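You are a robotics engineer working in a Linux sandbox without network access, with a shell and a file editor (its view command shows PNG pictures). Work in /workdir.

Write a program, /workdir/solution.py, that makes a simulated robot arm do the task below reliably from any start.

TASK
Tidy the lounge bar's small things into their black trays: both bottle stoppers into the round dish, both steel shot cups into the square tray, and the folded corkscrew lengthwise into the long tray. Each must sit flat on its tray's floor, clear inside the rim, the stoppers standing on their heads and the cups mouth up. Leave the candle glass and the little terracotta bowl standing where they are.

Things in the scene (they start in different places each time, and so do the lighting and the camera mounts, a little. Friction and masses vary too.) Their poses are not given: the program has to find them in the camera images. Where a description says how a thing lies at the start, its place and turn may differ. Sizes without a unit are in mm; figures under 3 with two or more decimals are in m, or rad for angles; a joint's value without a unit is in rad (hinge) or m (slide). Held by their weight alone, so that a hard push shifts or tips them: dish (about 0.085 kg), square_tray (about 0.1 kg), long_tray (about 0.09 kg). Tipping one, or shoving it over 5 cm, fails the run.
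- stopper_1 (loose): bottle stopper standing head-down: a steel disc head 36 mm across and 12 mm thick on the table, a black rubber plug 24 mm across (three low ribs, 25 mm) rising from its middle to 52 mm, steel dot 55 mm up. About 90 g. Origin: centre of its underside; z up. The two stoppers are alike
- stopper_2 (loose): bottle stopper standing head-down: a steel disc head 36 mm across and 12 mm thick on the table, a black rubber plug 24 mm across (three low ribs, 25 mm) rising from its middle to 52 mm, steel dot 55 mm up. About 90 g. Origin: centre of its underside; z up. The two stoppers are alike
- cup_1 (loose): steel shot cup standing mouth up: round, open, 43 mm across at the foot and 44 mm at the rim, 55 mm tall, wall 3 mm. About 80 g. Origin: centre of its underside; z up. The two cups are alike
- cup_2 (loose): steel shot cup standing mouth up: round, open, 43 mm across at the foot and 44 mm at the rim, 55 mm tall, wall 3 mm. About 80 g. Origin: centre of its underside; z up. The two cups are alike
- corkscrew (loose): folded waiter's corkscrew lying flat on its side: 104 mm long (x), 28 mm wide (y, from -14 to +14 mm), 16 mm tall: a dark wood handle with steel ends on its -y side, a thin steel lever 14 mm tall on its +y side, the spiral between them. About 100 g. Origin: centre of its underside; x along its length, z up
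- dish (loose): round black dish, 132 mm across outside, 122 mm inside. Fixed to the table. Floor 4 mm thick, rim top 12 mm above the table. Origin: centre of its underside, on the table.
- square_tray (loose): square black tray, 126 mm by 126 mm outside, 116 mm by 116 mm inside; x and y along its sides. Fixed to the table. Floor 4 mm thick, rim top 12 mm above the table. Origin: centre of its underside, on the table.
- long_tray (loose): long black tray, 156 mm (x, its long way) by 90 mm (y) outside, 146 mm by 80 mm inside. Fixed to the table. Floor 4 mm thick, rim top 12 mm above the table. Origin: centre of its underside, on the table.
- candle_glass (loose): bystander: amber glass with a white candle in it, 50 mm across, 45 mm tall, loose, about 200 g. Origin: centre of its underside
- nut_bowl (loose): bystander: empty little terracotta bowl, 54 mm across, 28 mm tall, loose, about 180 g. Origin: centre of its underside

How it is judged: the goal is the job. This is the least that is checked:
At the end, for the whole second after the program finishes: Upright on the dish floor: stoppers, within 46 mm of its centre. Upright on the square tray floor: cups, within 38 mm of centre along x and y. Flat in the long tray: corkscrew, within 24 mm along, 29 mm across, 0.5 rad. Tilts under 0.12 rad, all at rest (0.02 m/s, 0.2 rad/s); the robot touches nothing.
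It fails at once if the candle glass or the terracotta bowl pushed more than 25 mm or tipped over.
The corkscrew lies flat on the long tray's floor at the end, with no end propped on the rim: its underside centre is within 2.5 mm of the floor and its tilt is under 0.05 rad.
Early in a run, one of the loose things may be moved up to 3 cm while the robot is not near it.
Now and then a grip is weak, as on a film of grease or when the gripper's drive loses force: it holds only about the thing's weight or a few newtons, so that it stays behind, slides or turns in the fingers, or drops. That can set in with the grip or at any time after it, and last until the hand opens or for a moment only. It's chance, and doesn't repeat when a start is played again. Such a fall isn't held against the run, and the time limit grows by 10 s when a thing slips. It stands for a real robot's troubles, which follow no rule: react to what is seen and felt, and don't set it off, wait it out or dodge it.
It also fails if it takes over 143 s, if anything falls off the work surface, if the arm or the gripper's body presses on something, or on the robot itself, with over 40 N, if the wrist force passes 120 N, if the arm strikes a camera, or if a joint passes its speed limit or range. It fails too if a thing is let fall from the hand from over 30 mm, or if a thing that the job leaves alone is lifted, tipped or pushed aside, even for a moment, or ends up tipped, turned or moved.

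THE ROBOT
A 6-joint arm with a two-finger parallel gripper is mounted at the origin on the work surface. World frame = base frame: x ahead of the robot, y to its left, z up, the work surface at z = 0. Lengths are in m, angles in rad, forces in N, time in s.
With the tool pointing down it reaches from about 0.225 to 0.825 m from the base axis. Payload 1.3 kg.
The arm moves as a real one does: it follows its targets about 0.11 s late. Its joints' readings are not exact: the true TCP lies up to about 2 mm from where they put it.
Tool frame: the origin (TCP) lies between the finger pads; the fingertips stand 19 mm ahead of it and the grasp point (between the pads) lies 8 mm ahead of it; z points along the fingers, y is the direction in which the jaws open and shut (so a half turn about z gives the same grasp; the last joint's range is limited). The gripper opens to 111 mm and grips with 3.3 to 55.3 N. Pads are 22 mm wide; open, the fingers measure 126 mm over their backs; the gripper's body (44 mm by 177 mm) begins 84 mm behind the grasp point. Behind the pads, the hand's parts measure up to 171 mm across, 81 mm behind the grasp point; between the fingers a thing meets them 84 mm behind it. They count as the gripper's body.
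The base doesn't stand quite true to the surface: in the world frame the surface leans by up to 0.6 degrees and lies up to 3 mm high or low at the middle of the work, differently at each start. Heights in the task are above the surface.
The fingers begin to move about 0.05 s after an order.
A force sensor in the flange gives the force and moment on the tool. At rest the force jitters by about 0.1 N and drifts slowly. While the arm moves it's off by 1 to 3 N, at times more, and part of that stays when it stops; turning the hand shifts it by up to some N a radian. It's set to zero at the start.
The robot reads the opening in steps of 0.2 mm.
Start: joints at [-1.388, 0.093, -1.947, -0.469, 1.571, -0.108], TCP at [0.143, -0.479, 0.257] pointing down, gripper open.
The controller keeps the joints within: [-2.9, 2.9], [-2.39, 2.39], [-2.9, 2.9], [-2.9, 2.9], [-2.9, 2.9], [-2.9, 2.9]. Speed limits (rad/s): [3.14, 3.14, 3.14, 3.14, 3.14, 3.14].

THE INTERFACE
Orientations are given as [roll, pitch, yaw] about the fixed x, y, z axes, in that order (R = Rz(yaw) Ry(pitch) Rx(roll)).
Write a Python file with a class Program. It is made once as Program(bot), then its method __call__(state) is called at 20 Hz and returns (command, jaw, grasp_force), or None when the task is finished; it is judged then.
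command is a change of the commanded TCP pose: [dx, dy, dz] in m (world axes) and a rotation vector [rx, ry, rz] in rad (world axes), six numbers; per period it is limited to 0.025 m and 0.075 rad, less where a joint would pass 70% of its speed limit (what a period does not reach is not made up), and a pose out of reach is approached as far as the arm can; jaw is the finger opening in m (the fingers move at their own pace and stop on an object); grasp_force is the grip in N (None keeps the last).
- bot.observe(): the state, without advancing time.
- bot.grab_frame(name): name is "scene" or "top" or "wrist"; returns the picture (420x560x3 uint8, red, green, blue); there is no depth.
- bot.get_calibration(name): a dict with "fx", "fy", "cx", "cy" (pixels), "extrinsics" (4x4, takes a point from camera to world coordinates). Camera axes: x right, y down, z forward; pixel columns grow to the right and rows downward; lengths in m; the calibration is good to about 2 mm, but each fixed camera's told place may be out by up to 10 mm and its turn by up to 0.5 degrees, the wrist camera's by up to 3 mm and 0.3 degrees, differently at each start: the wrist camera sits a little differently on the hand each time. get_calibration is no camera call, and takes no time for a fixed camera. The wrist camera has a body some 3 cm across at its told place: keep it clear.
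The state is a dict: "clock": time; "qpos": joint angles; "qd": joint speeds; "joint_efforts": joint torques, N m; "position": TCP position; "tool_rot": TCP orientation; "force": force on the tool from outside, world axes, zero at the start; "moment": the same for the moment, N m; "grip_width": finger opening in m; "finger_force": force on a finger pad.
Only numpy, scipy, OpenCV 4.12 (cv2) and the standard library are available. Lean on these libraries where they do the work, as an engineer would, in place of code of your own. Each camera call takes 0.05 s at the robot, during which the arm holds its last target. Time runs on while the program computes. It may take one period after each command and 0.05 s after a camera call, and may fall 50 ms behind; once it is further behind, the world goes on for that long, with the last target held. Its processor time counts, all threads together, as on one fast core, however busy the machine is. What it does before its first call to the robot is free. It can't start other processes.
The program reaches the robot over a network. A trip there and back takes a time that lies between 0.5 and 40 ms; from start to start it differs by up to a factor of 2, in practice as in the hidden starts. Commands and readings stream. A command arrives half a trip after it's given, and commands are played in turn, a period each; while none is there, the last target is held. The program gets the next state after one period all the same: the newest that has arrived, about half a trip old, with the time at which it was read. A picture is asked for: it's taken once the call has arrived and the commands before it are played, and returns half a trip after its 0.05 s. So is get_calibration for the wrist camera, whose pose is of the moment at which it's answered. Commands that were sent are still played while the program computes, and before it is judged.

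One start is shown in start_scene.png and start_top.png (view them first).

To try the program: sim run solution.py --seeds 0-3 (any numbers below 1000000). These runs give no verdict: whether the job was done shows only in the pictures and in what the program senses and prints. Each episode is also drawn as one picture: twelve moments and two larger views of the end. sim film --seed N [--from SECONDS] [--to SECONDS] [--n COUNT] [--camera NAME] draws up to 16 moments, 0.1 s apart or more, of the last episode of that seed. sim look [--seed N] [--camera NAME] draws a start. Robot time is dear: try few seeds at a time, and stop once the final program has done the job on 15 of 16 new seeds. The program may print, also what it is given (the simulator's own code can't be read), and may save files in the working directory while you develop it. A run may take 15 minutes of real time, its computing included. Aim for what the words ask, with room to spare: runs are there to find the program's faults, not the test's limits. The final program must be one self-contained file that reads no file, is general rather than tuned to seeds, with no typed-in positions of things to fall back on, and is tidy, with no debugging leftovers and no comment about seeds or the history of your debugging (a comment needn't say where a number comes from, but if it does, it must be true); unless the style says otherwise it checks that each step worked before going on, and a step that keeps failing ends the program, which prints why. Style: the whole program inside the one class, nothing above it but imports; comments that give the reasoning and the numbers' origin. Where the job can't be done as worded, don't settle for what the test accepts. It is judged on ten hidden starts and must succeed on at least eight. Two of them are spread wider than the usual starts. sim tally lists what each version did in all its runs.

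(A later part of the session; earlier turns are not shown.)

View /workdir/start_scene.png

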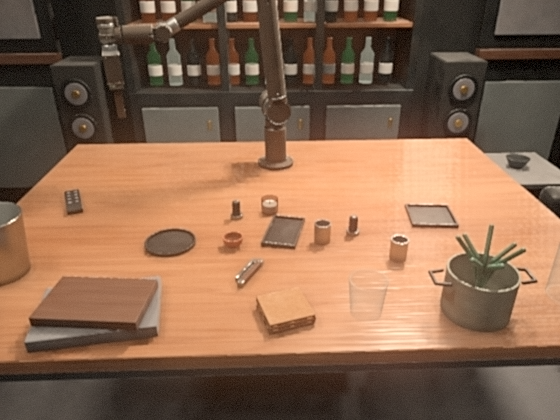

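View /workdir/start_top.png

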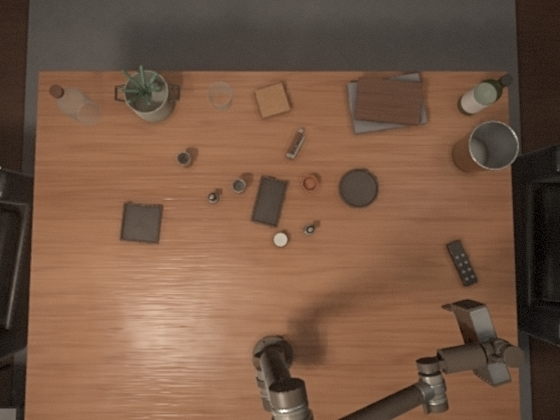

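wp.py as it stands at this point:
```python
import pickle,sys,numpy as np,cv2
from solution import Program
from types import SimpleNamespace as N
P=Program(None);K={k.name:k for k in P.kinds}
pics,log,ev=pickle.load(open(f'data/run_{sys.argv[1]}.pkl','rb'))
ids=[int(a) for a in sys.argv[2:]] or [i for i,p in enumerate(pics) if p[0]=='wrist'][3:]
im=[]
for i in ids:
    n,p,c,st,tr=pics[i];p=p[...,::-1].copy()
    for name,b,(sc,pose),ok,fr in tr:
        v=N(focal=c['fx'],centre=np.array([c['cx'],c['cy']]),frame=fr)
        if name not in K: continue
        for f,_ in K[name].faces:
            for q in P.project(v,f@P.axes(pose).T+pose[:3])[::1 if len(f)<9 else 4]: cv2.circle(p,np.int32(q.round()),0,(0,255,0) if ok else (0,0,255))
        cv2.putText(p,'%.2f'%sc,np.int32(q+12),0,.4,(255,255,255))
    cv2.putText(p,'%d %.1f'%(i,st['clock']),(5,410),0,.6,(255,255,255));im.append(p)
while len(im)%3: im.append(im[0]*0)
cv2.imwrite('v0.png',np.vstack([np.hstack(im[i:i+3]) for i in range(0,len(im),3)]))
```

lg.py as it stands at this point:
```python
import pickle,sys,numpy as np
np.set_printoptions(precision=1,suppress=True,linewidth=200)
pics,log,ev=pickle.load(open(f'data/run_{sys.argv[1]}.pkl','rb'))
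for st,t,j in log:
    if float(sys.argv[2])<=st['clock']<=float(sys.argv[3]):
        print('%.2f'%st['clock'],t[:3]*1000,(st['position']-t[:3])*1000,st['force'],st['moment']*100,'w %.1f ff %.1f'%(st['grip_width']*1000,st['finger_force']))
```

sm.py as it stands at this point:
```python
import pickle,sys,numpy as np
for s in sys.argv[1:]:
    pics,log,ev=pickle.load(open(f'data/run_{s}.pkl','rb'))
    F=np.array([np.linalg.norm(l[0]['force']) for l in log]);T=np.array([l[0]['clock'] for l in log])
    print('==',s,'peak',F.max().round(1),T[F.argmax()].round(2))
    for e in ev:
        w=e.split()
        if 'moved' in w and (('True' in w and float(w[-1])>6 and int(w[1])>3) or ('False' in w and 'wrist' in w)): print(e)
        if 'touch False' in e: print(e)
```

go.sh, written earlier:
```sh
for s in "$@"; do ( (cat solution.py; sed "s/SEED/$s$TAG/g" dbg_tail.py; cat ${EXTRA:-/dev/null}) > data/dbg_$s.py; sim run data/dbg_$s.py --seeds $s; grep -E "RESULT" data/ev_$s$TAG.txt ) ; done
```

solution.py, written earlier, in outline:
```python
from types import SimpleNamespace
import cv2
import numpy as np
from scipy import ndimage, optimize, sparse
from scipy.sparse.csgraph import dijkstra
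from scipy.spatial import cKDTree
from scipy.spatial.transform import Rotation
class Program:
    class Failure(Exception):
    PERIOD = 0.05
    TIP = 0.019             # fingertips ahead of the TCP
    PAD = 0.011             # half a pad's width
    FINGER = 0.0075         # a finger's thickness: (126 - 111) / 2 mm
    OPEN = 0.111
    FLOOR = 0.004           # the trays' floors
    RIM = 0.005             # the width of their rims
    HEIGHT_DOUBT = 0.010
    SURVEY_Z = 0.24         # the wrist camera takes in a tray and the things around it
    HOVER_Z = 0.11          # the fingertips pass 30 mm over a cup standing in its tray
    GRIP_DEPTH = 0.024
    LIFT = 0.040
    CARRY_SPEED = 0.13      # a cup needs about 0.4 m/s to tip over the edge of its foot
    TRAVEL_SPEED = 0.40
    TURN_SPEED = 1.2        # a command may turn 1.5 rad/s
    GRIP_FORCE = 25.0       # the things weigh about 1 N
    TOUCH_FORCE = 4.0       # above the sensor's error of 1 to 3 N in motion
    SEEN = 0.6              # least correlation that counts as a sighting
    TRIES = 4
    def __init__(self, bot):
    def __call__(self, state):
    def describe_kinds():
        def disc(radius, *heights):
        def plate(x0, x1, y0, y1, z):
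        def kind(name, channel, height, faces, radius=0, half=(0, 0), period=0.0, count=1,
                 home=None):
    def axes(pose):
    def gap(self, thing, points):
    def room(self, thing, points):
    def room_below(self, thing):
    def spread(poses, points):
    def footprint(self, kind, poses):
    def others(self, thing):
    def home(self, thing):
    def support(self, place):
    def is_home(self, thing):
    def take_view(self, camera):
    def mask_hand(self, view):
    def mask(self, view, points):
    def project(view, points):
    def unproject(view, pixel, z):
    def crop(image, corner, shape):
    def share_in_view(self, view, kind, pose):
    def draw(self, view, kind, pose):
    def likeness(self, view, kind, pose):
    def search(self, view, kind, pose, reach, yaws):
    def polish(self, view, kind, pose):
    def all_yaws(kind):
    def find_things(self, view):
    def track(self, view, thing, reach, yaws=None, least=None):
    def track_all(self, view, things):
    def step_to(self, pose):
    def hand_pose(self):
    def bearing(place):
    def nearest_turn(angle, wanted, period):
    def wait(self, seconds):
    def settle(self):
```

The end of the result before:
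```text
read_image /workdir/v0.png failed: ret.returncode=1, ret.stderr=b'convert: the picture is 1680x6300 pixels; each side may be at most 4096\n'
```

```bash
cd /workdir; python3 wp.py 3d 6 7 10 11 14 15 18 19 22 23 38 67; sim film --seed 3 --from 26.8 --to 27.9 --n 12 --camera wrist; python3 lg.py 3d 26.7 27.8
```

View /workdir/v0.png

```text
picture: /workdir/pics/part_0_3.png
26.73 [ 520.7 -337.4   90.2] [-13.6  17.2  -1.4] [-1.4 -0.  -1. ] [ 2.4  0.9 -0.1] w 42.6 ff 20.7
26.78 [ 524.7 -342.5   90.2] [-13.7  17.2  -1.4] [-0.6  1.  -1.4] [2.3 2.2 0.1] w 42.6 ff 20.7
26.83 [ 528.9 -347.5   90.2] [-13.9  17.   -1.5] [-0.8  1.  -0.6] [ 1.7  1.3 -0.1] w 42.6 ff 20.7
26.88 [ 533.2 -352.4   90.2] [-14.2  16.8  -1.6] [-0.7  0.5 -1.3] [ 0.8  0.8 -0.9] w 42.6 ff 20.7
26.93 [ 537.5 -357.2   90.2] [-14.6  16.5  -1.6] [-0.9  0.7 -1.8] [1.6 2.2 1.3] w 42.6 ff 20.7
26.98 [ 541.8 -362.    90.2] [-14.7  16.2  -1.5] [-1.   0.1 -1.2] [ 4.7  2.9 -1.3] w 44.4 ff 0.0
27.03 [ 546.2 -366.9   90.2] [-14.4  15.9  -1. ] [-0.7 -0.2 -0.2] [ 3.   0.9 -0.1] w 47.3 ff 0.0
27.08 [ 550.4 -371.7   90.2] [-14.3  15.8  -0.8] [-1.1  0.2 -0.4] [ 2.2  1.2 -1. ] w 48.3 ff 0.0
27.13 [ 554.6 -376.7   90.2] [-14.2  16.   -0.9] [-1.6  0.  -0.4] [ 0.8  2.6 -0.9] w 48.7 ff 0.0
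27.18 [ 558.7 -381.7   90.2] [-14.   16.3  -1. ] [-1.5  0.2 -1.1] [ 2.3  0.8 -1.7] w 46.9 ff 0.0
27.23 [ 562.7 -386.9   90.2] [-13.7  16.6  -1.1] [-1.2  0.9 -0.7] [ 1.5  1.9 -1.3] w 41.2 ff 0.0
27.28 [ 562.7 -386.9   90.2] [-9.5 11.6 -1.1] [-1.5  1.3 -0.6] [ 3.   1.3 -0.7] w 34.1 ff 0.0
27.33 [ 562.7 -386.9   90.2] [-5.4  6.7 -1.2] [-0.9  0.4 -0.6] [-0.1 -1.1  0.1] w 26.5 ff 0.0
27.38 [ 562.7 -386.9   90.2] [-2.6  2.5 -1.2] [-0.2  0.3 -0. ] [-2.6 -4.4 -0.3] w 18.6 ff 0.0
27.43 [ 562.7 -386.9   90.2] [-1.8  0.1 -1. ] [-1.   0.1 -0.9] [-0.5 -1.3 -0.4] w 10.7 ff 0.0
27.48 [ 562.7 -386.9   90.2] [-1.8 -1.2 -1. ] [-0.9  0.4 -0.5] [ 0.7  1.9 -0.7] w 9.9 ff 0.0
27.53 [ 562.7 -386.9   90.2] [-2.  -1.9 -0.9] [-1.2  0.4 -0.6] [ 2.2  1.8 -0.7] w 15.6 ff 0.0
27.58 [ 562.7 -386.9   90.2] [-2.  -2.2 -0.7] [-0.9  0.4 -0.8] [ 1.6  1.2 -0. ] w 22.8 ff 0.0
27.63 [ 562.7 -386.9   90.2] [-1.8 -2.2 -0.5] [-0.8  0.3 -0.6] [ 2.9 -0.4 -1.3] w 30.5 ff 0.0
27.68 [ 562.7 -386.9   90.2] [-1.7 -2.  -0.5] [-1.   0.1 -0.5] [1.9 0.7 0.3] w 38.2 ff 0.0
27.73 [ 562.7 -386.9   90.2] [-1.5 -1.8 -0.5] [-0.9  0.1 -0.4] [ 3.3  1.5 -0.6] w 46.3 ff 0.0
27.78 [ 562.7 -386.9   90.2] [-1.2 -1.5 -0.5] [-1.1  0.1 -0.5] [ 1.2  1.2 -0.9] w 53.9 ff 0.0
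```

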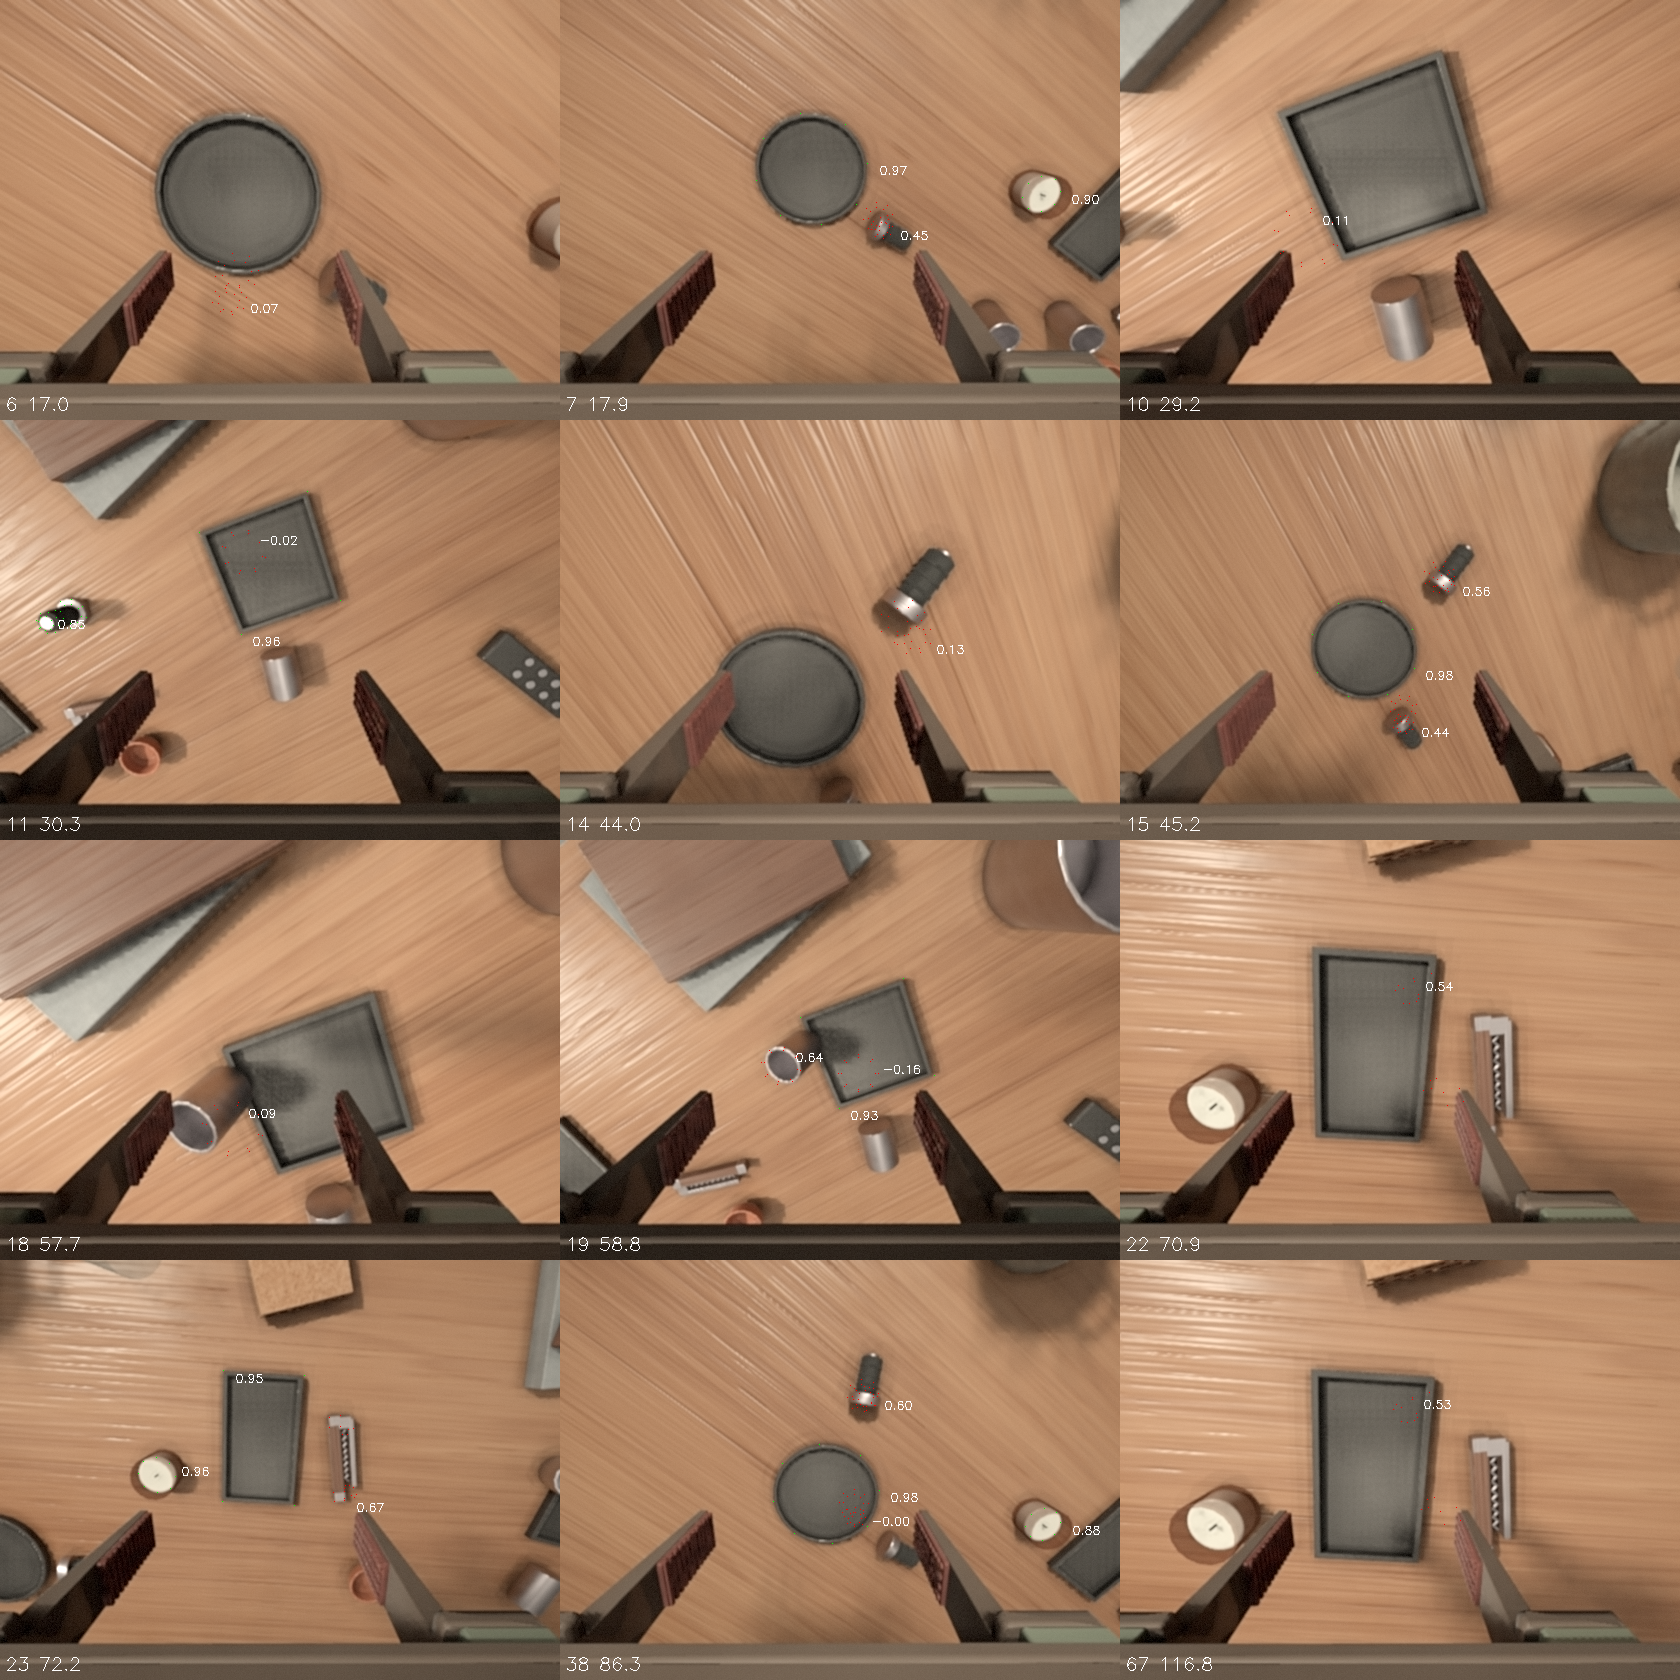

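```bash
cd /workdir; sed -e 's/s.gap(s.home(s.cur),st\[.position.\]\[:2\])<0.022/st["clock"]-s.t0>0.9 and s.room_below(s.cur)>0.02/' -e 's/s.cur=t if/s.t0=s.state["clock"]; s.cur=t if/' x_drop.py > x_flat.py; TAG=f EXTRA=x_flat.py bash go.sh 5 > o1 & bash go.sh 100 101 > o2 & bash go.sh 102 103 > o3; wait; cat o1 o2 o3; python3 sm.py 5f 100 101 102 103
```

```text
seed 5: ran (116.22 s, 4.22 s of it while the program computed)
  peaks (forces smoothed over 0.04 s; joint_speed as a share of its limit): {'wrist_N': 10.87, 'joint_speed': 0.42}
  printed:
    stopper, try 1: the grip gave way in the lift
    cup, try 1: the grip gave way in the carry
    stopper, try 1: the grip gave way in the carry
    corkscrew, try 1: the grip gave way in the carry
    All five things were seen in their trays.
seed 5 drawn, picture: /workdir/pics/film_11_5.png
1 run
 15.03 RESULT the grip gave way in the lift in tray [ 62.4 665. ] 0.0 0.81
 31.61 RESULT None in tray [  8.1 -28.9] 0.0 0.79
 37.31 RESULT drop cup
 39.66 RESULT the grip gave way in the carry in tray [-328.5  -26.1] -0.96 0.89
 55.23 RESULT None in tray [ 20.  -21.6] -0.96 0.71
 65.80 RESULT None in tray [-21.2  19.6] -0.96 0.76
 71.98 RESULT drop stopper
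 74.23 RESULT the grip gave way in the carry in tray [-32.2 212.1] 0.0 0.85
 85.34 RESULT None in tray [-6.6 24.4] 0.0 0.83
 94.43 RESULT drop corkscrew
 96.78 RESULT the grip gave way in the carry in tray [-327.7  414.8] -0.9 0.9
114.53 RESULT None in tray [0.4 0.4] -0.0 0.86
seed 100: ran (90.49 s, 3.17 s of it while the program computed)
  peaks (forces smoothed over 0.04 s; joint_speed as a share of its limit): {'wrist_N': 16.49, 'joint_speed': 0.33}
  printed:
    cup, try 1: the grip gave way in the lift
    All five things were seen in their trays.
seed 100 drawn, picture: /workdir/pics/film_10_100.png
1 run
 24.78 RESULT None in tray [  1.  -27.7] 0.0 0.88
 30.89 RESULT the grip gave way in the lift in tray [-250.8  -68.3] -0.24 0.84
 43.03 RESULT None in tray [22.9 21.3] -0.24 0.76
 55.68 RESULT None in tray [-18.9 -20.7] -0.24 0.79
 70.67 RESULT None in tray [ 0.3 26.6] 0.0 0.9
 88.78 RESULT None in tray [-0.4 -1.4] 0.0 0.82
seed 101: ran (85.08 s, 3.13 s of it while the program computed)
  peaks (forces smoothed over 0.04 s; joint_speed as a share of its limit): {'wrist_N': 20.84, 'joint_speed': 0.33}
  printed:
    All five things were seen in their trays.
seed 101 drawn, picture: /workdir/pics/film_13_101.png
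1 run
 23.81 RESULT None in tray [  7.8 -27.2] 0.0 0.82
 42.16 RESULT None in tray [-21.4  27.6] 0.08 0.84
 54.93 RESULT None in tray [ 22.8 -18.4] 0.08 0.88
 67.18 RESULT None in tray [-7.2 25.6] 0.0 0.82
 83.23 RESULT None in tray [ 2.7 -0. ] 0.0 0.9
seed 102: ran (84.01 s, 3.2 s of it while the program computed)
  peaks (forces smoothed over 0.04 s; joint_speed as a share of its limit): {'wrist_N': 10.15, 'joint_speed': 0.31}
  printed:
    All five things were seen in their trays.
seed 102 drawn, picture: /workdir/pics/film_9_102.png
1 run
 26.17 RESULT None in tray [ 22.7 -25.1] -0.04 0.64
 42.25 RESULT None in tray [-7.1 24.4] 0.0 0.84
 54.52 RESULT None in tray [  7.  -26.1] 0.0 0.86
 68.45 RESULT None in tray [-20.4  19. ] -0.04 0.66
 82.35 RESULT None in tray [ 0.4 -0.9] -0.01 0.9
seed 103: ran (83.26 s, 3.19 s of it while the program computed)
  peaks (forces smoothed over 0.04 s; joint_speed as a share of its limit): {'wrist_N': 11.91, 'joint_speed': 0.38}
  printed:
    All five things were seen in their trays.
seed 103 drawn, picture: /workdir/pics/film_12_103.png
1 run
 24.74 RESULT None in tray [  0.5 -29.5] 0.0 0.84
 38.52 RESULT None in tray [ 20.7 -23.7] -0.1 0.83
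 51.24 RESULT None in tray [-1.5 24.4] 0.0 0.87
 63.00 RESULT None in tray [-20.7  18.2] -0.09 0.89
 81.59 RESULT None in tray [-0.7 -1.7] 0.0 0.84
== 5f peak 11.3 90.58
 13.07 touch False [0.5483 0.2343 0.0552] 0.0234
 33.03     11 top dish True 0.97 [ 0.4928 -0.4257  0.      0.      0.    ] moved 7.6
 37.71 touch False [ 0.5943 -0.1821  0.0848] 0.0317
 39.66     13 wrist cup True 0.89 [ 0.5909 -0.1994  0.      0.      0.    ] moved 20.0
 43.04     14 top dish True 0.97 [ 0.4919 -0.4263  0.      0.      0.    ] moved 7.2
 56.46     18 top dish True 0.98 [ 0.4902 -0.4254  0.      0.      0.    ] moved 8.5
 72.38 touch False [ 0.4574 -0.2204  0.087 ] 0.0125
 80.77     27 wrist dish True 0.86 [ 0.4935 -0.4316  0.      0.      0.    ] moved 7.0
 87.33     29 top dish True 0.98 [ 0.4924 -0.4275  0.      0.      0.    ] moved 6.1
 94.83 touch False [ 0.6348 -0.1416  0.0616] 0.017
 97.81     32 top dish True 0.98 [ 0.493  -0.4274  0.      0.      0.    ] moved 6.1
== 100 peak 18.0 76.55
 28.94 touch False [ 0.4705 -0.1973  0.0503] 0.0428
== 101 peak 24.0 71.79
 82.03     23 wrist corkscrew False 0.6 [ 0.6411 -0.1047  0.004   3.2423  0.    ] moved 16.5
== 102 peak 10.3 73.18
 44.03     12 top dish True 0.97 [0.4225 0.4269 0.     0.     0.    ] moved 6.2
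 56.91     17 wrist bowl True 0.86 [0.4921 0.073  0.     0.     0.    ] moved 6.6
 68.45     19 wrist cup False 0.65 [ 0.5704 -0.4453  0.004   0.      0.    ] moved 1.8
== 103 peak 12.4 68.07
 81.59     23 wrist corkscrew True 0.84 [0.5608 0.4163 0.004  3.284  0.    ] moved 6.3
```

```bash
cd /workdir; python3 wp.py 101 22 23 24; cp v0.png a1.png; python3 wp.py 102 6 7 19; cp v0.png a2.png;  python3 wp.py 103 21 22 23; cp v0.png a3.png; python3 wp.py 5f 1 9 27; python3 -c "
import cv2,numpy as np
cv2.imwrite('v0.png',np.vstack([cv2.imread(f) for f in ['a1.png','a2.png','a3.png','v0.png']]))"; grep -E "dish" data/ev_5f.txt; tail -8 data/ev_103.txt; python3 lg.py 103 79.2 80.5
```

View /workdir/v0.png

```text
  5.00     1 wrist dish True 0.95 [ 0.4897 -0.4305  0.      0.      0.    ] moved 5.3
  9.85     4 top dish True 0.98 [ 0.49   -0.4251  0.      0.      0.    ] moved 5.3
 16.70     7 top dish True 0.98 [ 0.49   -0.4251  0.      0.      0.    ] moved 5.3
 26.77     9 wrist dish True 0.86 [ 0.4936 -0.4332  0.      0.      0.    ] moved 4.8
 33.03     11 top dish True 0.97 [ 0.4928 -0.4257  0.      0.      0.    ] moved 7.6
 43.04     14 top dish True 0.97 [ 0.4919 -0.4263  0.      0.      0.    ] moved 7.2
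 56.46     18 top dish True 0.98 [ 0.4902 -0.4254  0.      0.      0.    ] moved 8.5
 67.67     22 top dish True 0.97 [ 0.4897 -0.4246  0.      0.      0.    ] moved 1.0
 74.91     25 top dish True 0.94 [ 0.4932 -0.4261  0.      0.      0.    ] moved 3.1
 80.77     27 wrist dish True 0.86 [ 0.4935 -0.4316  0.      0.      0.    ] moved 7.0
 85.34     28 wrist dish True 0.9 [ 0.494  -0.4334  0.      0.      0.    ] moved 1.9
 87.33     29 top dish True 0.98 [ 0.4924 -0.4275  0.      0.      0.    ] moved 6.1
 97.81     32 top dish True 0.98 [ 0.493  -0.4274  0.      0.      0.    ] moved 6.1
 64.81     21 wrist corkscrew True 0.91 [ 0.6259 -0.1191  0.      1.892   0.    ] moved 2.2
 64.81     21 wrist bowl True 0.85 [ 0.5018 -0.1697  0.      0.      0.    ] moved 1.6
 68.07 touch True [ 0.6264 -0.1199  0.0178] 0.0519
 76.87     22 wrist long tray True 0.94 [0.5651 0.4209 0.     0.1396 0.    ] moved 1.9
 79.54 touch True [0.5666 0.4212 0.0222] 0.0279
 81.59     23 wrist corkscrew True 0.84 [0.5608 0.4163 0.004  3.284  0.    ] moved 6.3
 81.59     23 wrist long tray True 0.88 [0.5613 0.4181 0.     0.143  0.    ] moved 4.7
 81.59 RESULT None in tray [-0.7 -1.7] 0.0 0.84
79.24 [565.1 420.9  21.9] [ 0.2 -0.4  4.2] [-1.5  2.4  0.9] [ 5.6 12.8  0.5] w 27.9 ff 25.0
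79.29 [565.1 420.9  20.9] [ 0.7 -0.2  5.1] [-1.8  2.5  1.8] [ 3.3 16.7 -0.6] w 27.9 ff 25.0
79.34 [565.1 420.9  19.9] [ 1.  -0.1  5.5] [-1.2  2.2  1.7] [7.1 6.7 1.2] w 27.9 ff 25.0
79.39 [565.1 420.9  18.9] [ 1.  -0.1  5.4] [-1.2  2.5  1.4] [11.8  2.5  0.4] w 27.9 ff 25.0
79.44 [565.1 420.9  17.9] [ 0.9 -0.1  5.3] [-0.8  2.1  1.4] [10.1  3.9 -0.1] w 27.9 ff 25.0
79.49 [565.1 420.9  23.2] [ 1.  0. -1.] [-1.1  2.6  2.7] [7.9 2.1 2.8] w 27.9 ff 27.4
79.54 [565.1 420.9  23.2] [ 1.5  0.3 -1. ] [-0.9  2.7  4.4] [ 3.2 10.5  0.7] w 27.9 ff 27.7
79.59 [565.1 420.9  23.2] [ 1.4  0.3 -1. ] [-1.   2.6  3.9] [2.7 8.7 1.5] w 27.9 ff 27.7
79.64 [565.1 420.9  23.2] [ 1.3  0.2 -1. ] [-0.6  2.9  4.5] [ 9.4 -2.7  4.3] w 27.9 ff 27.9
79.69 [565.1 420.9  23.2] [ 1.1  0.1 -1. ] [-0.8  3.   5.3] [11.6 -5.6  2.4] w 27.9 ff 28.1
79.74 [565.1 420.9  23.2] [ 0.8  0.9 -1. ] [-0.1  4.3  5. ] [ 31.3 -23.7   2.3] w 30.1 ff 2.6
79.79 [565.1 420.9  23.2] [ 0.3  1.4 -1. ] [-0.6  3.7  5.3] [ 24.2 -12.7  -1. ] w 31.9 ff 2.9
79.84 [565.1 420.9  23.2] [ 0.2  1.7 -1. ] [0.  4.  5.4] [ 26.8 -19.    0.1] w 32.5 ff 3.0
79.89 [565.1 420.9  23.2] [-0.   1.7 -1. ] [-0.1  4.   5. ] [ 24.3 -23.8   0.6] w 32.7 ff 3.1
79.94 [565.1 420.9  24. ] [-0.1  1.7 -1.9] [0.3 3.3 5.5] [ 14.7 -23.5   4.5] w 32.7 ff 3.1
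79.99 [565.1 420.9  25.7] [-0.1  1.7 -3.6] [-0.4  3.8  5.5] [ 22.3 -11.1   0.2] w 32.9 ff 3.1
80.04 [565.1 420.9  28.3] [-0.1  1.8 -6.2] [0.5 4.1 5.4] [ 29.9 -27.4   1.6] w 32.9 ff 3.0
80.09 [565.1 420.9  31.7] [-0.4  1.7 -9.6] [0.8 3.8 5.1] [ 25.9 -30.6   1.4] w 32.9 ff 3.0
80.14 [565.1 420.9  36. ] [ -1.2   1.1 -13.9] [0.1 3.9 3.2] [ 30.8 -21.    2.4] w 32.9 ff 2.0
80.19 [565.1 420.9  41.2] [ -2.7   0.2 -18.9] [-0.4  3.4 -0.1] [25.8 -7.5  0.1] w 32.9 ff 0.6
80.24 [565.1 420.9  47.2] [ -4.5  -0.9 -24.3] [-2.   3.1 -2.4] [13.6  8.   1.8] w 32.9 ff 0.0
80.29 [565.1 420.9  53.2] [ -4.9  -1.5 -26.9] [-1.7  3.  -2.8] [14.2  7.3 -1.1] w 32.9 ff 0.0
80.34 [565.1 420.9  59.2] [ -4.4  -1.4 -26.3] [-1.7  2.8 -0.7] [16.5  5.5  1. ] w 32.9 ff 0.0
80.39 [565.1 420.9  65.2] [ -4.3  -1.5 -25.3] [-0.7  2.8 -0.4] [14.4  3.2  0.9] w 32.9 ff 0.0
80.44 [565.1 420.9  71.2] [ -4.7  -1.9 -24.9] [-1.4  3.  -0.9] [14.   6.7  0.7] w 32.9 ff 0.0
80.49 [565.1 420.9  77.2] [ -4.6  -1.8 -24.3] [-1.8  3.4 -1.6] [16.8  5.3  1.4] w 32.9 ff 0.0
```

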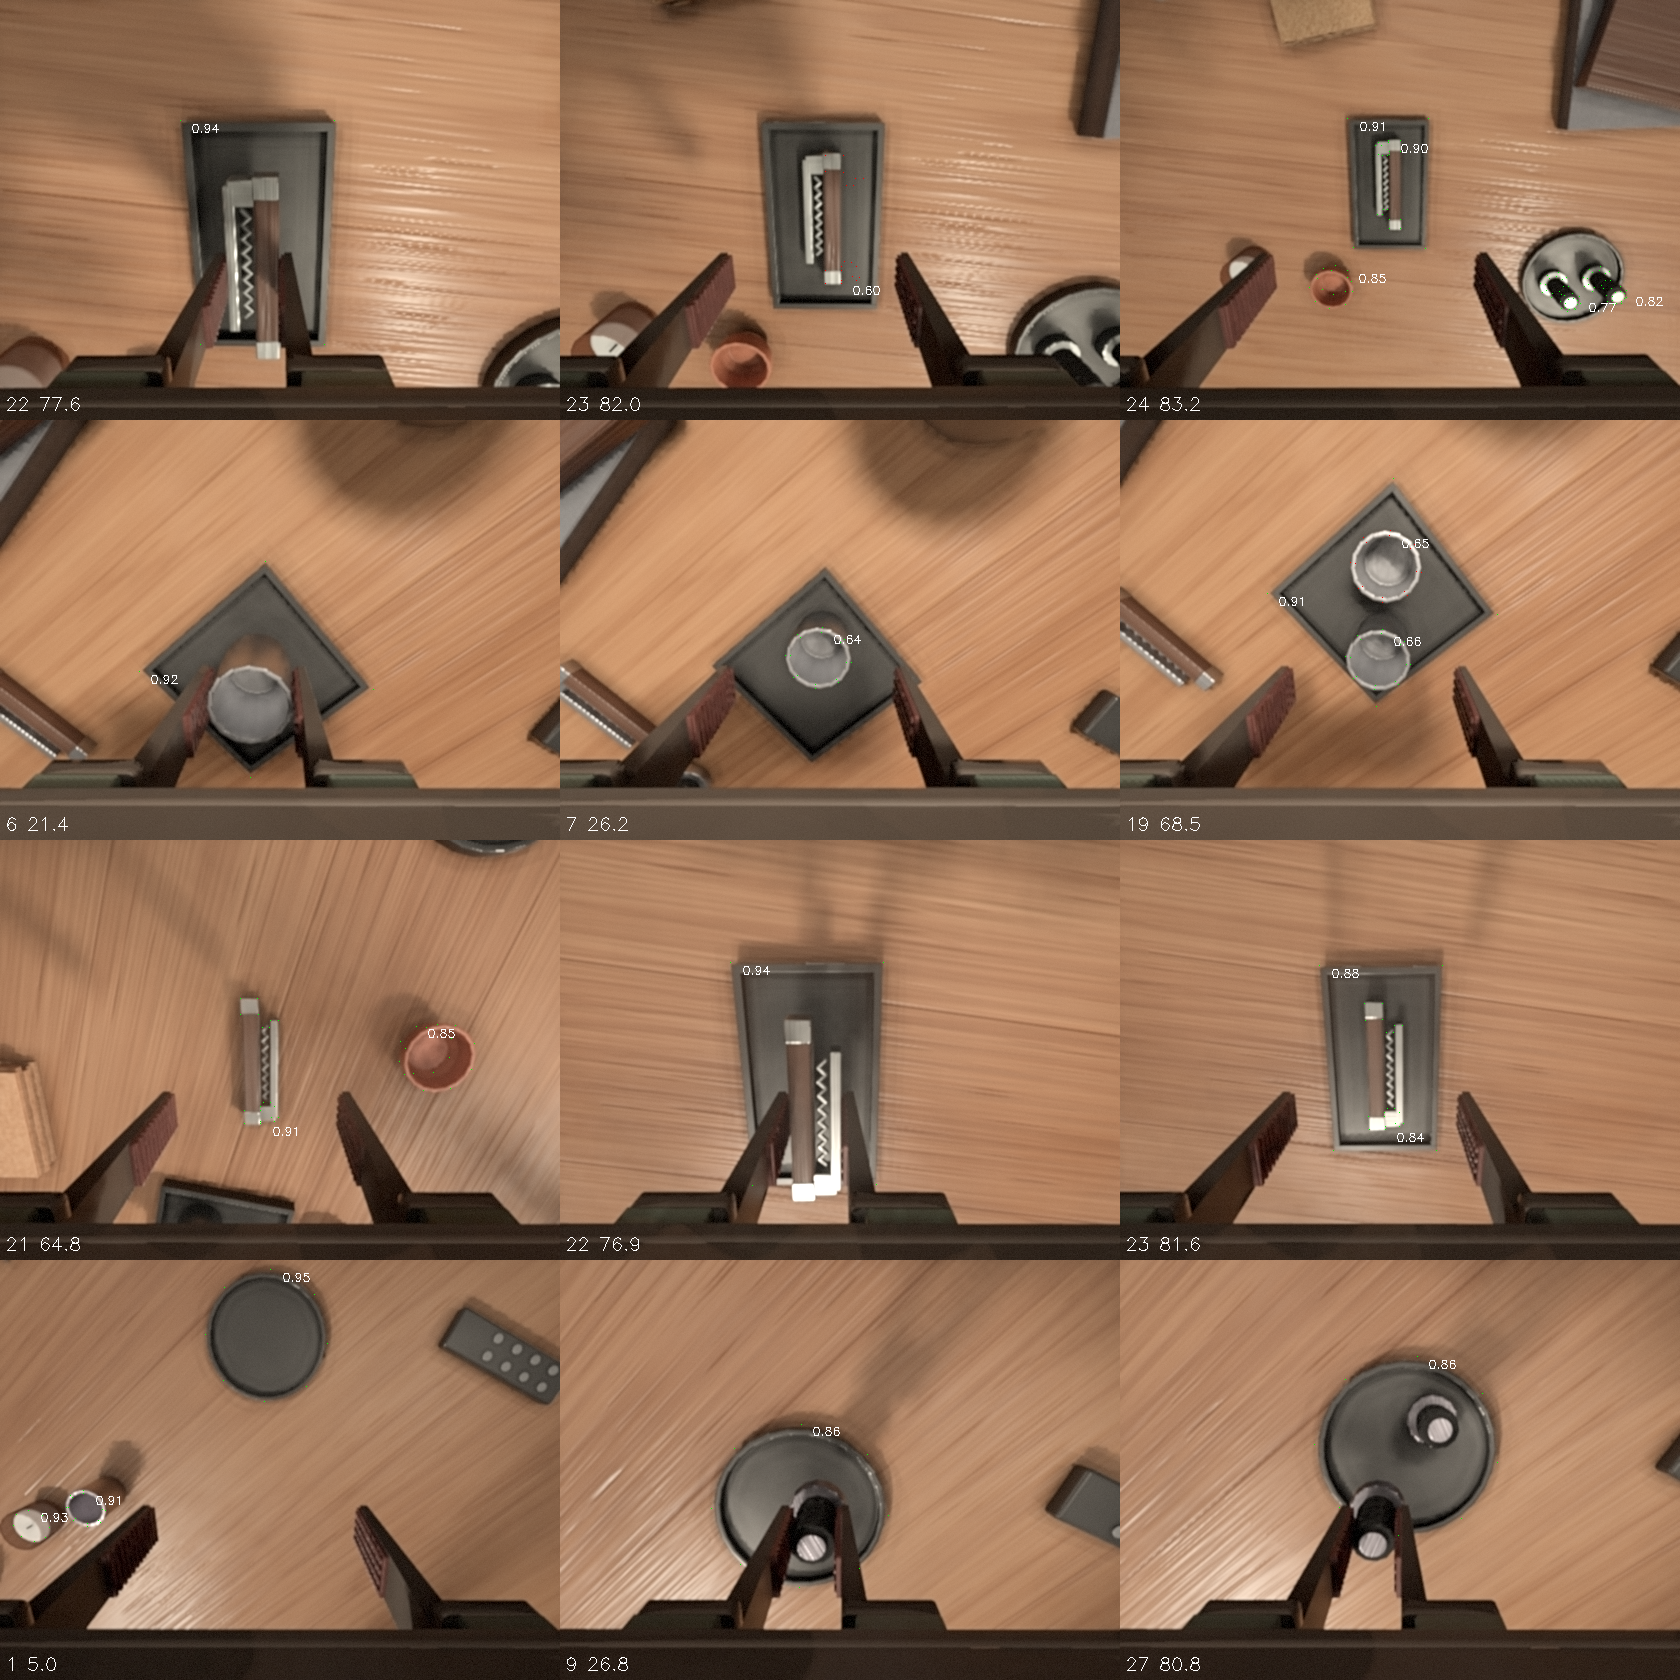

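```bash
cd /workdir; cat > tune.py <<'E'
import pickle,numpy as np,cv2,glob,copy
from solution import Program
np.set_printoptions(precision=2,suppress=True,linewidth=220)
class Bot:
    def grab_frame(s,n): return s.im
    def get_calibration(s,n): return s.c
b=Bot(); P=Program(b);K={k.name:k for k in P.kinds}
D=[]
for f in sorted(glob.glob('data/run_*.pkl')):
    if '3d' in f: continue
    pics,log,ev=pickle.load(open(f,'rb'))
    for n,b.im,b.c,P.state,tr in pics:
        if n=='wrist':
            v=P.take_view(n); v.im=b.im; v.w=P.state['grip_width']
            for name,_,(sc,pose),ok,fr in tr:
                if sc>.62: D.append((f,name,v,pose))
    T=np.array([l[0]['clock'] for l in log]);F=np.array([l[0]['force'][2] for l in log]);Z=np.array([l[1][2] if l[1] is not None else 0 for l in log])
    for e in ev:
        if 'touch True' in e:
            i=np.argmin(abs(T-float(e.split()[0])))-1;j=i-1
            while abs(Z[j]-Z[j-1]+.001)<1e-6:j-=1
            x=np.array([F[k]-np.median(F[max(j,k-21):k]) for k in range(j+1,i+1)])
            if len(x)>12: print(f[9:-4],e.split()[-1],'noise',x[:-9].max().round(2),x[-9:])
turn=np.linspace(0,2*np.pi,32,endpoint=False)
def disc(r,*h): return np.array([[r*np.cos(a),r*np.sin(a),z] for z in h for a in turn])/1000
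def ev(name):
    return np.percentile([P.polish(v,K[name],p)[0] for f,n,v,p in D if n==name],[0,5,25,50])
for ro,ri,sh in [(21.5,18.5,.45),(21.5,18.5,.6),(21.5,19.3,.5),(22,19.3,.5),(22,19.3,.6),(22,19,.55),(22.4,19.5,.55)]:
    K['cup'].faces=[(disc(ro,55),1),(disc(ri,55),sh)];print(ro,ri,sh,ev('cup'))
for rh,sh,rd,ru in [(18,.8,7.5,.15),(18,.7,7.5,.15),(17.5,.7,8,.15),(18,.7,8,.22)]:
    K['stopper'].faces=[(disc(rh,12),sh),(disc(12,12,52),ru),(disc(rd,55),1)];print(rh,sh,rd,ru,ev('stopper'))
print('cork',ev('corkscrew'))
for e,a,w in [(0,.85,.6),(0,.7,.4),(0,.6,.35),(.5,.85,.5),(.5,.75,.35),(.3,.75,.4),(.7,.8,.35)]:
    G={};S=[]
    for f,n,v,p in D:
        if K[n].is_tray and n!='long tray' and v.w>.08:
            r,g,bl=cv2.split(v.im.astype('f4'));o=np.maximum(r-bl,0)/(r+8)**e;o/=np.percentile(o[80:340:6,60:500:6],70)
            v.channels['grey']=np.clip((a-o)/w,0,1).astype('f4');sc,q=P.polish(v,K[n],p);G.setdefault((f,n),[]).append(q[:2]);S.append(sc)
    d=np.concatenate([np.linalg.norm(np.array(g)-np.mean(g,0),axis=1) for g in G.values()])*1000
    print(e,a,w,np.percentile(S,[0,5,50]),np.percentile(d,[50,90,100]))
E
OMP_NUM_THREADS=1 python3 tune.py
```

```text
100 0.0234 noise 0.65 [-0.18 -0.21  0.09  0.45  0.22 -0.01  0.03  1.46  5.05]
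100 0.0424 noise 0.48 [ 0.16  0.23  0.51  0.21  0.17 -0.31 -0.29  0.68  4.4 ]
100 0.0434 noise 0.47 [ 0.04 -0.06  0.12 -0.02  0.25  0.04  2.01  2.41  4.6 ]
100 0.0234 noise 0.52 [-0.04 -0.12  0.29  0.25  0.3   0.02  0.19  0.21  4.44]
100 0.0521 noise 0.65 [ 0.36  0.03  0.03  0.28 -0.3  -0.26  0.07  0.2  11.13]
100 0.0279 noise 0.63 [ 0.46 -0.08  0.02 -0.17 -0.18  0.43  2.05  3.96  5.87]
101 0.0234 noise 0.61 [ 0.11  0.14  0.28 -0.03 -0.04 -0.02  0.51  2.57  6.4 ]
101 0.0428 noise 0.45 [ 0.18  0.25 -0.04  0.19  0.38  0.36 -0.06  1.6   4.41]
101 0.043 noise 0.47 [-0.08 -0.34 -0.42 -0.2  -0.36  0.    0.21  2.41  4.18]
101 0.0234 noise 0.92 [ 0.01  0.17  0.12  0.21  0.61 -0.05 -0.13  1.    4.43]
101 0.0519 noise 0.37 [-0.6  -0.33 -0.41 -0.37 -0.16 -0.27 -0.17  2.69 13.21]
101 0.0279 noise 0.76 [-0.48 -0.31 -0.4  -0.27 -0.01 -0.28  0.78  2.92  4.79]
102 0.0438 noise 0.65 [ 0.17 -0.02  0.29 -0.01 -0.15 -0.32  1.29  3.35  5.11]
102 0.0234 noise 0.43 [-0.15 -0.08 -0.13  0.87  1.53  3.01  3.34  3.23  8.16]
102 0.0234 noise 0.34 [ 0.23  0.46  0.1  -0.04  0.03  0.28  1.17  3.95  6.81]
102 0.0426 noise 0.37 [-0.02  0.12  0.11 -0.12  0.21  0.55  1.58  2.8   5.95]
102 0.0521 noise 0.31 [-0.14 -0.06  0.11  0.38  0.36  0.29  0.04  0.33  7.69]
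102 0.0279 noise 0.51 [-0.2  -0.42 -0.05 -0.45 -0.19  0.06  0.01  1.03  4.65]
103 0.0234 noise 0.71 [-0.13  0.47  0.34 -0.03 -0.    0.34  0.63  1.39  4.27]
103 0.0434 noise 0.8 [ 0.09  0.    0.25  0.04 -0.01  0.23 -0.19 -0.43  5.24]
103 0.0234 noise 0.46 [-0.1   0.25 -0.23  0.07 -0.02 -0.09 -0.43  0.99  4.67]
103 0.0436 noise 0.35 [ 0.02  0.02 -0.02 -0.21 -0.08  0.21 -0.25 -0.24  4.3 ]
103 0.0519 noise 0.24 [-0.33 -0.24 -0.42 -0.64 -0.1   0.02  0.09  0.84  9.13]
103 0.0279 noise 0.69 [-0.36 -0.25  1.23  2.46  3.36  3.16  2.87  2.87  4.2 ]
22 0.0234 noise 0.71 [ 0.14 -0.07  0.13  0.35  0.17 -0.11 -0.16  0.14  4.26]
22 0.0234 noise 0.36 [-0.17 -0.32 -0.2   0.36  0.58  0.42  0.54  3.57  7.31]
22 0.0426 noise 0.61 [-0.11  0.15  0.26  0.35  0.07  0.69  0.48  0.31  4.11]
22 0.0424 noise 0.5 [ 0.17  0.22 -0.18  1.95  2.46  2.42  2.31  2.56  8.57]
22 0.0521 noise 0.55 [ 0.21  0.35  0.52  0.18 -0.1  -0.21 -0.09  2.2   9.  ]
22 0.0279 noise 0.37 [ 0.03 -0.24 -0.06  0.14  0.22  0.2   0.02 -0.15  5.73]
30 0.0234 noise 0.7 [ 0.3  -0.04 -0.01 -0.04 -0.33 -0.02  0.68  3.89  6.08]
30 0.0234 noise 0.44 [-0.06  0.45  0.08 -0.03  0.27  0.14  2.77  2.17  6.15]
30 0.0438 noise 0.64 [ 0.59  0.31  0.45 -0.2  -0.17 -0.15  2.99  3.75  4.49]
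30 0.0434 noise 0.41 [ 0.05  0.17  0.18 -0.03 -0.3  -0.29  0.01  1.21  4.23]
30 0.0521 noise 0.2 [ 0.1  -0.33 -0.25 -0.1   0.02 -0.03 -0.11  0.19  7.39]
30 0.0519 noise 0.17 [ 0.05  0.05  0.06  0.22 -0.39 -0.15  0.04  0.28  8.03]
30 0.0279 noise 0.63 [-0.3  -0.25 -0.05 -0.27 -0.39 -0.34  1.92  3.28  5.04]
5f 0.0234 noise 0.41 [0.24 0.15 0.18 0.14 1.06 2.84 3.17 3.17 4.43]
5f 0.0432 noise 1.16 [-0.38 -0.66 -0.21  0.25 -0.11  0.33  1.07  2.45  4.42]
5f 0.043 noise 0.47 [ 0.33  0.03 -0.19 -0.17 -0.35 -0.45 -0.18  2.28  4.1 ]
5f 0.0234 noise 0.48 [ 0.04  0.16  0.3  -0.02  0.17  0.23  1.    3.93  4.82]
5f 0.0521 noise 0.55 [-0.11 -0.08 -0.27 -0.32 -0.11 -0.33 -0.05  0.83  5.2 ]
5f 0.0519 noise 0.34 [ 0.28 -0.25 -0.16 -0.38 -0.38 -0.19 -0.15  1.77  7.15]
5f 0.0279 noise 0.64 [ 0.29  0.17  0.14  0.22  0.17 -0.01 -0.06  3.96  4.28]
71 0.0426 noise 0.36 [-0.15 -0.01  0.38  0.38  0.36 -0.36  0.48  2.57  5.33]
71 0.0234 noise 0.59 [ 0.16 -0.05  0.02 -0.22 -0.06 -0.09 -0.36  1.97  5.38]
71 0.0424 noise 0.68 [-0.15 -0.16  0.    0.3   1.48  2.63  2.66  2.83  4.7 ]
71 0.0234 noise 0.46 [-0.01 -0.06 -0.62 -0.31 -0.28 -0.3  -0.23  3.74  5.77]
71 0.0519 noise 0.34 [ 0.19  0.11  0.27  0.18 -0.4  -0.35 -0.04  0.24 10.39]
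71 0.0519 noise 0.36 [ 0.03 -0.21  0.02 -0.17  0.16  0.27  0.52  0.66 10.86]
71 0.0279 noise 0.31 [0.28 0.38 0.49 0.25 0.39 0.3  1.86 3.32 7.48]
74 0.0424 noise 0.78 [-0.19  0.04 -0.11 -0.35  1.45  1.63  1.89  2.91  6.63]
74 0.0426 noise 0.63 [ 0.31 -0.14 -0.09 -0.16  0.05 -0.1  -0.06  3.5   4.16]
74 0.0234 noise 0.41 [ 0.07 -0.04  0.15 -0.34 -0.02  0.15  0.28  2.91  4.32]
74 0.0234 noise 0.7 [ 0.16  0.3  -0.03 -0.16  0.17  0.56  0.46  3.56  6.69]
74 0.0521 noise 0.28 [ 0.17  0.07  0.31  0.12  0.12  0.06 -0.07  0.66  9.69]
74 0.0279 noise 0.75 [-0.01 -0.07 -0.18 -0.03  0.08 -0.08  2.14  2.79  5.83]
21.5 18.5 0.45 [0.64 0.7  0.83 0.87]
21.5 18.5 0.6 [0.63 0.71 0.8  0.84]
21.5 19.3 0.5 [0.59 0.72 0.8  0.83]
22 19.3 0.5 [0.46 0.67 0.77 0.8 ]
22 19.3 0.6 [0.54 0.65 0.77 0.8 ]
22 19 0.55 [0.55 0.7  0.8  0.82]
22.4 19.5 0.55 [0.37 0.58 0.69 0.74]
18 0.8 7.5 0.15 [0.76 0.8  0.84 0.87]
18 0.7 7.5 0.15 [0.74 0.77 0.84 0.87]
17.5 0.7 8 0.15 [0.71 0.74 0.82 0.85]
18 0.7 8 0.22 [0.7  0.73 0.8  0.84]
cork [0.82 0.84 0.9  0.93]
0 0.85 0.6 [0.84 0.87 0.95] [1.41 2.41 2.66]
0 0.7 0.4 [0.84 0.87 0.96] [1.37 2.29 2.67]
0 0.6 0.35 [0.83 0.86 0.94] [1.31 2.27 2.52]
0.5 0.85 0.5 [0.87 0.89 0.95] [1.12 2.18 2.43]
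0.5 0.75 0.35 [0.84 0.88 0.95] [1.2  2.12 2.36]
0.3 0.75 0.4 [0.86 0.88 0.96] [1.24 2.21 2.48]
0.7 0.8 0.35 [0.84 0.88 0.95] [1.15 2.09 2.29]
```

```bash
cd /workdir; python3 - <<'E'
s=open('tune.py').read()
s=s[:s.index("    T=np.array")]+s[s.index("turn=np.lin"):s.index("for ro,ri")]+'''
for blur in (0,0.9):
  if blur:
    for v in {id(v):v for f,n,v,p in D}.values(): v.channels['white']=cv2.GaussianBlur(v.channels['white'],(0,0),blur)
  for ro,ri,sh in [(21.5,18.5,.5),(21,18.5,.5),(21,18,.5),(20.6,18,.5),(21.2,17.5,.5)]:
    K['cup'].faces=[(disc(ro,55),1),(disc(ri,55),sh)];print(blur,ro,ri,sh,ev('cup'))
  for rh,sh,rd,ru in [(18,.8,7.5,.15),(17.3,.85,7,.1)]:
    K['stopper'].faces=[(disc(rh,12),sh),(disc(12,12,52),ru),(disc(rd,55),1)];print(rh,sh,rd,ru,ev('stopper'))
'''
open('tune2.py','w').write(s)
E
OMP_NUM_THREADS=1 python3 tune2.py
```

```text
0 21.5 18.5 0.5 [0.68 0.72 0.83 0.87]
0 21 18.5 0.5 [0.58 0.69 0.79 0.83]
0 21 18 0.5 [0.53 0.67 0.77 0.81]
0 20.6 18 0.5 [0.41 0.57 0.69 0.75]
0 21.2 17.5 0.5 [0.54 0.67 0.75 0.82]
18 0.8 7.5 0.15 [0.76 0.8  0.84 0.87]
17.3 0.85 7 0.1 [0.76 0.83 0.86 0.88]
0.9 21.5 18.5 0.5 [0.65 0.69 0.82 0.86]
0.9 21 18.5 0.5 [0.58 0.69 0.79 0.83]
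0.9 21 18 0.5 [0.54 0.67 0.77 0.81]
0.9 20.6 18 0.5 [0.44 0.59 0.7  0.75]
0.9 21.2 17.5 0.5 [0.55 0.68 0.76 0.82]
18 0.8 7.5 0.15 [0.76 0.8  0.84 0.87]
17.3 0.85 7 0.1 [0.76 0.83 0.85 0.88]
```

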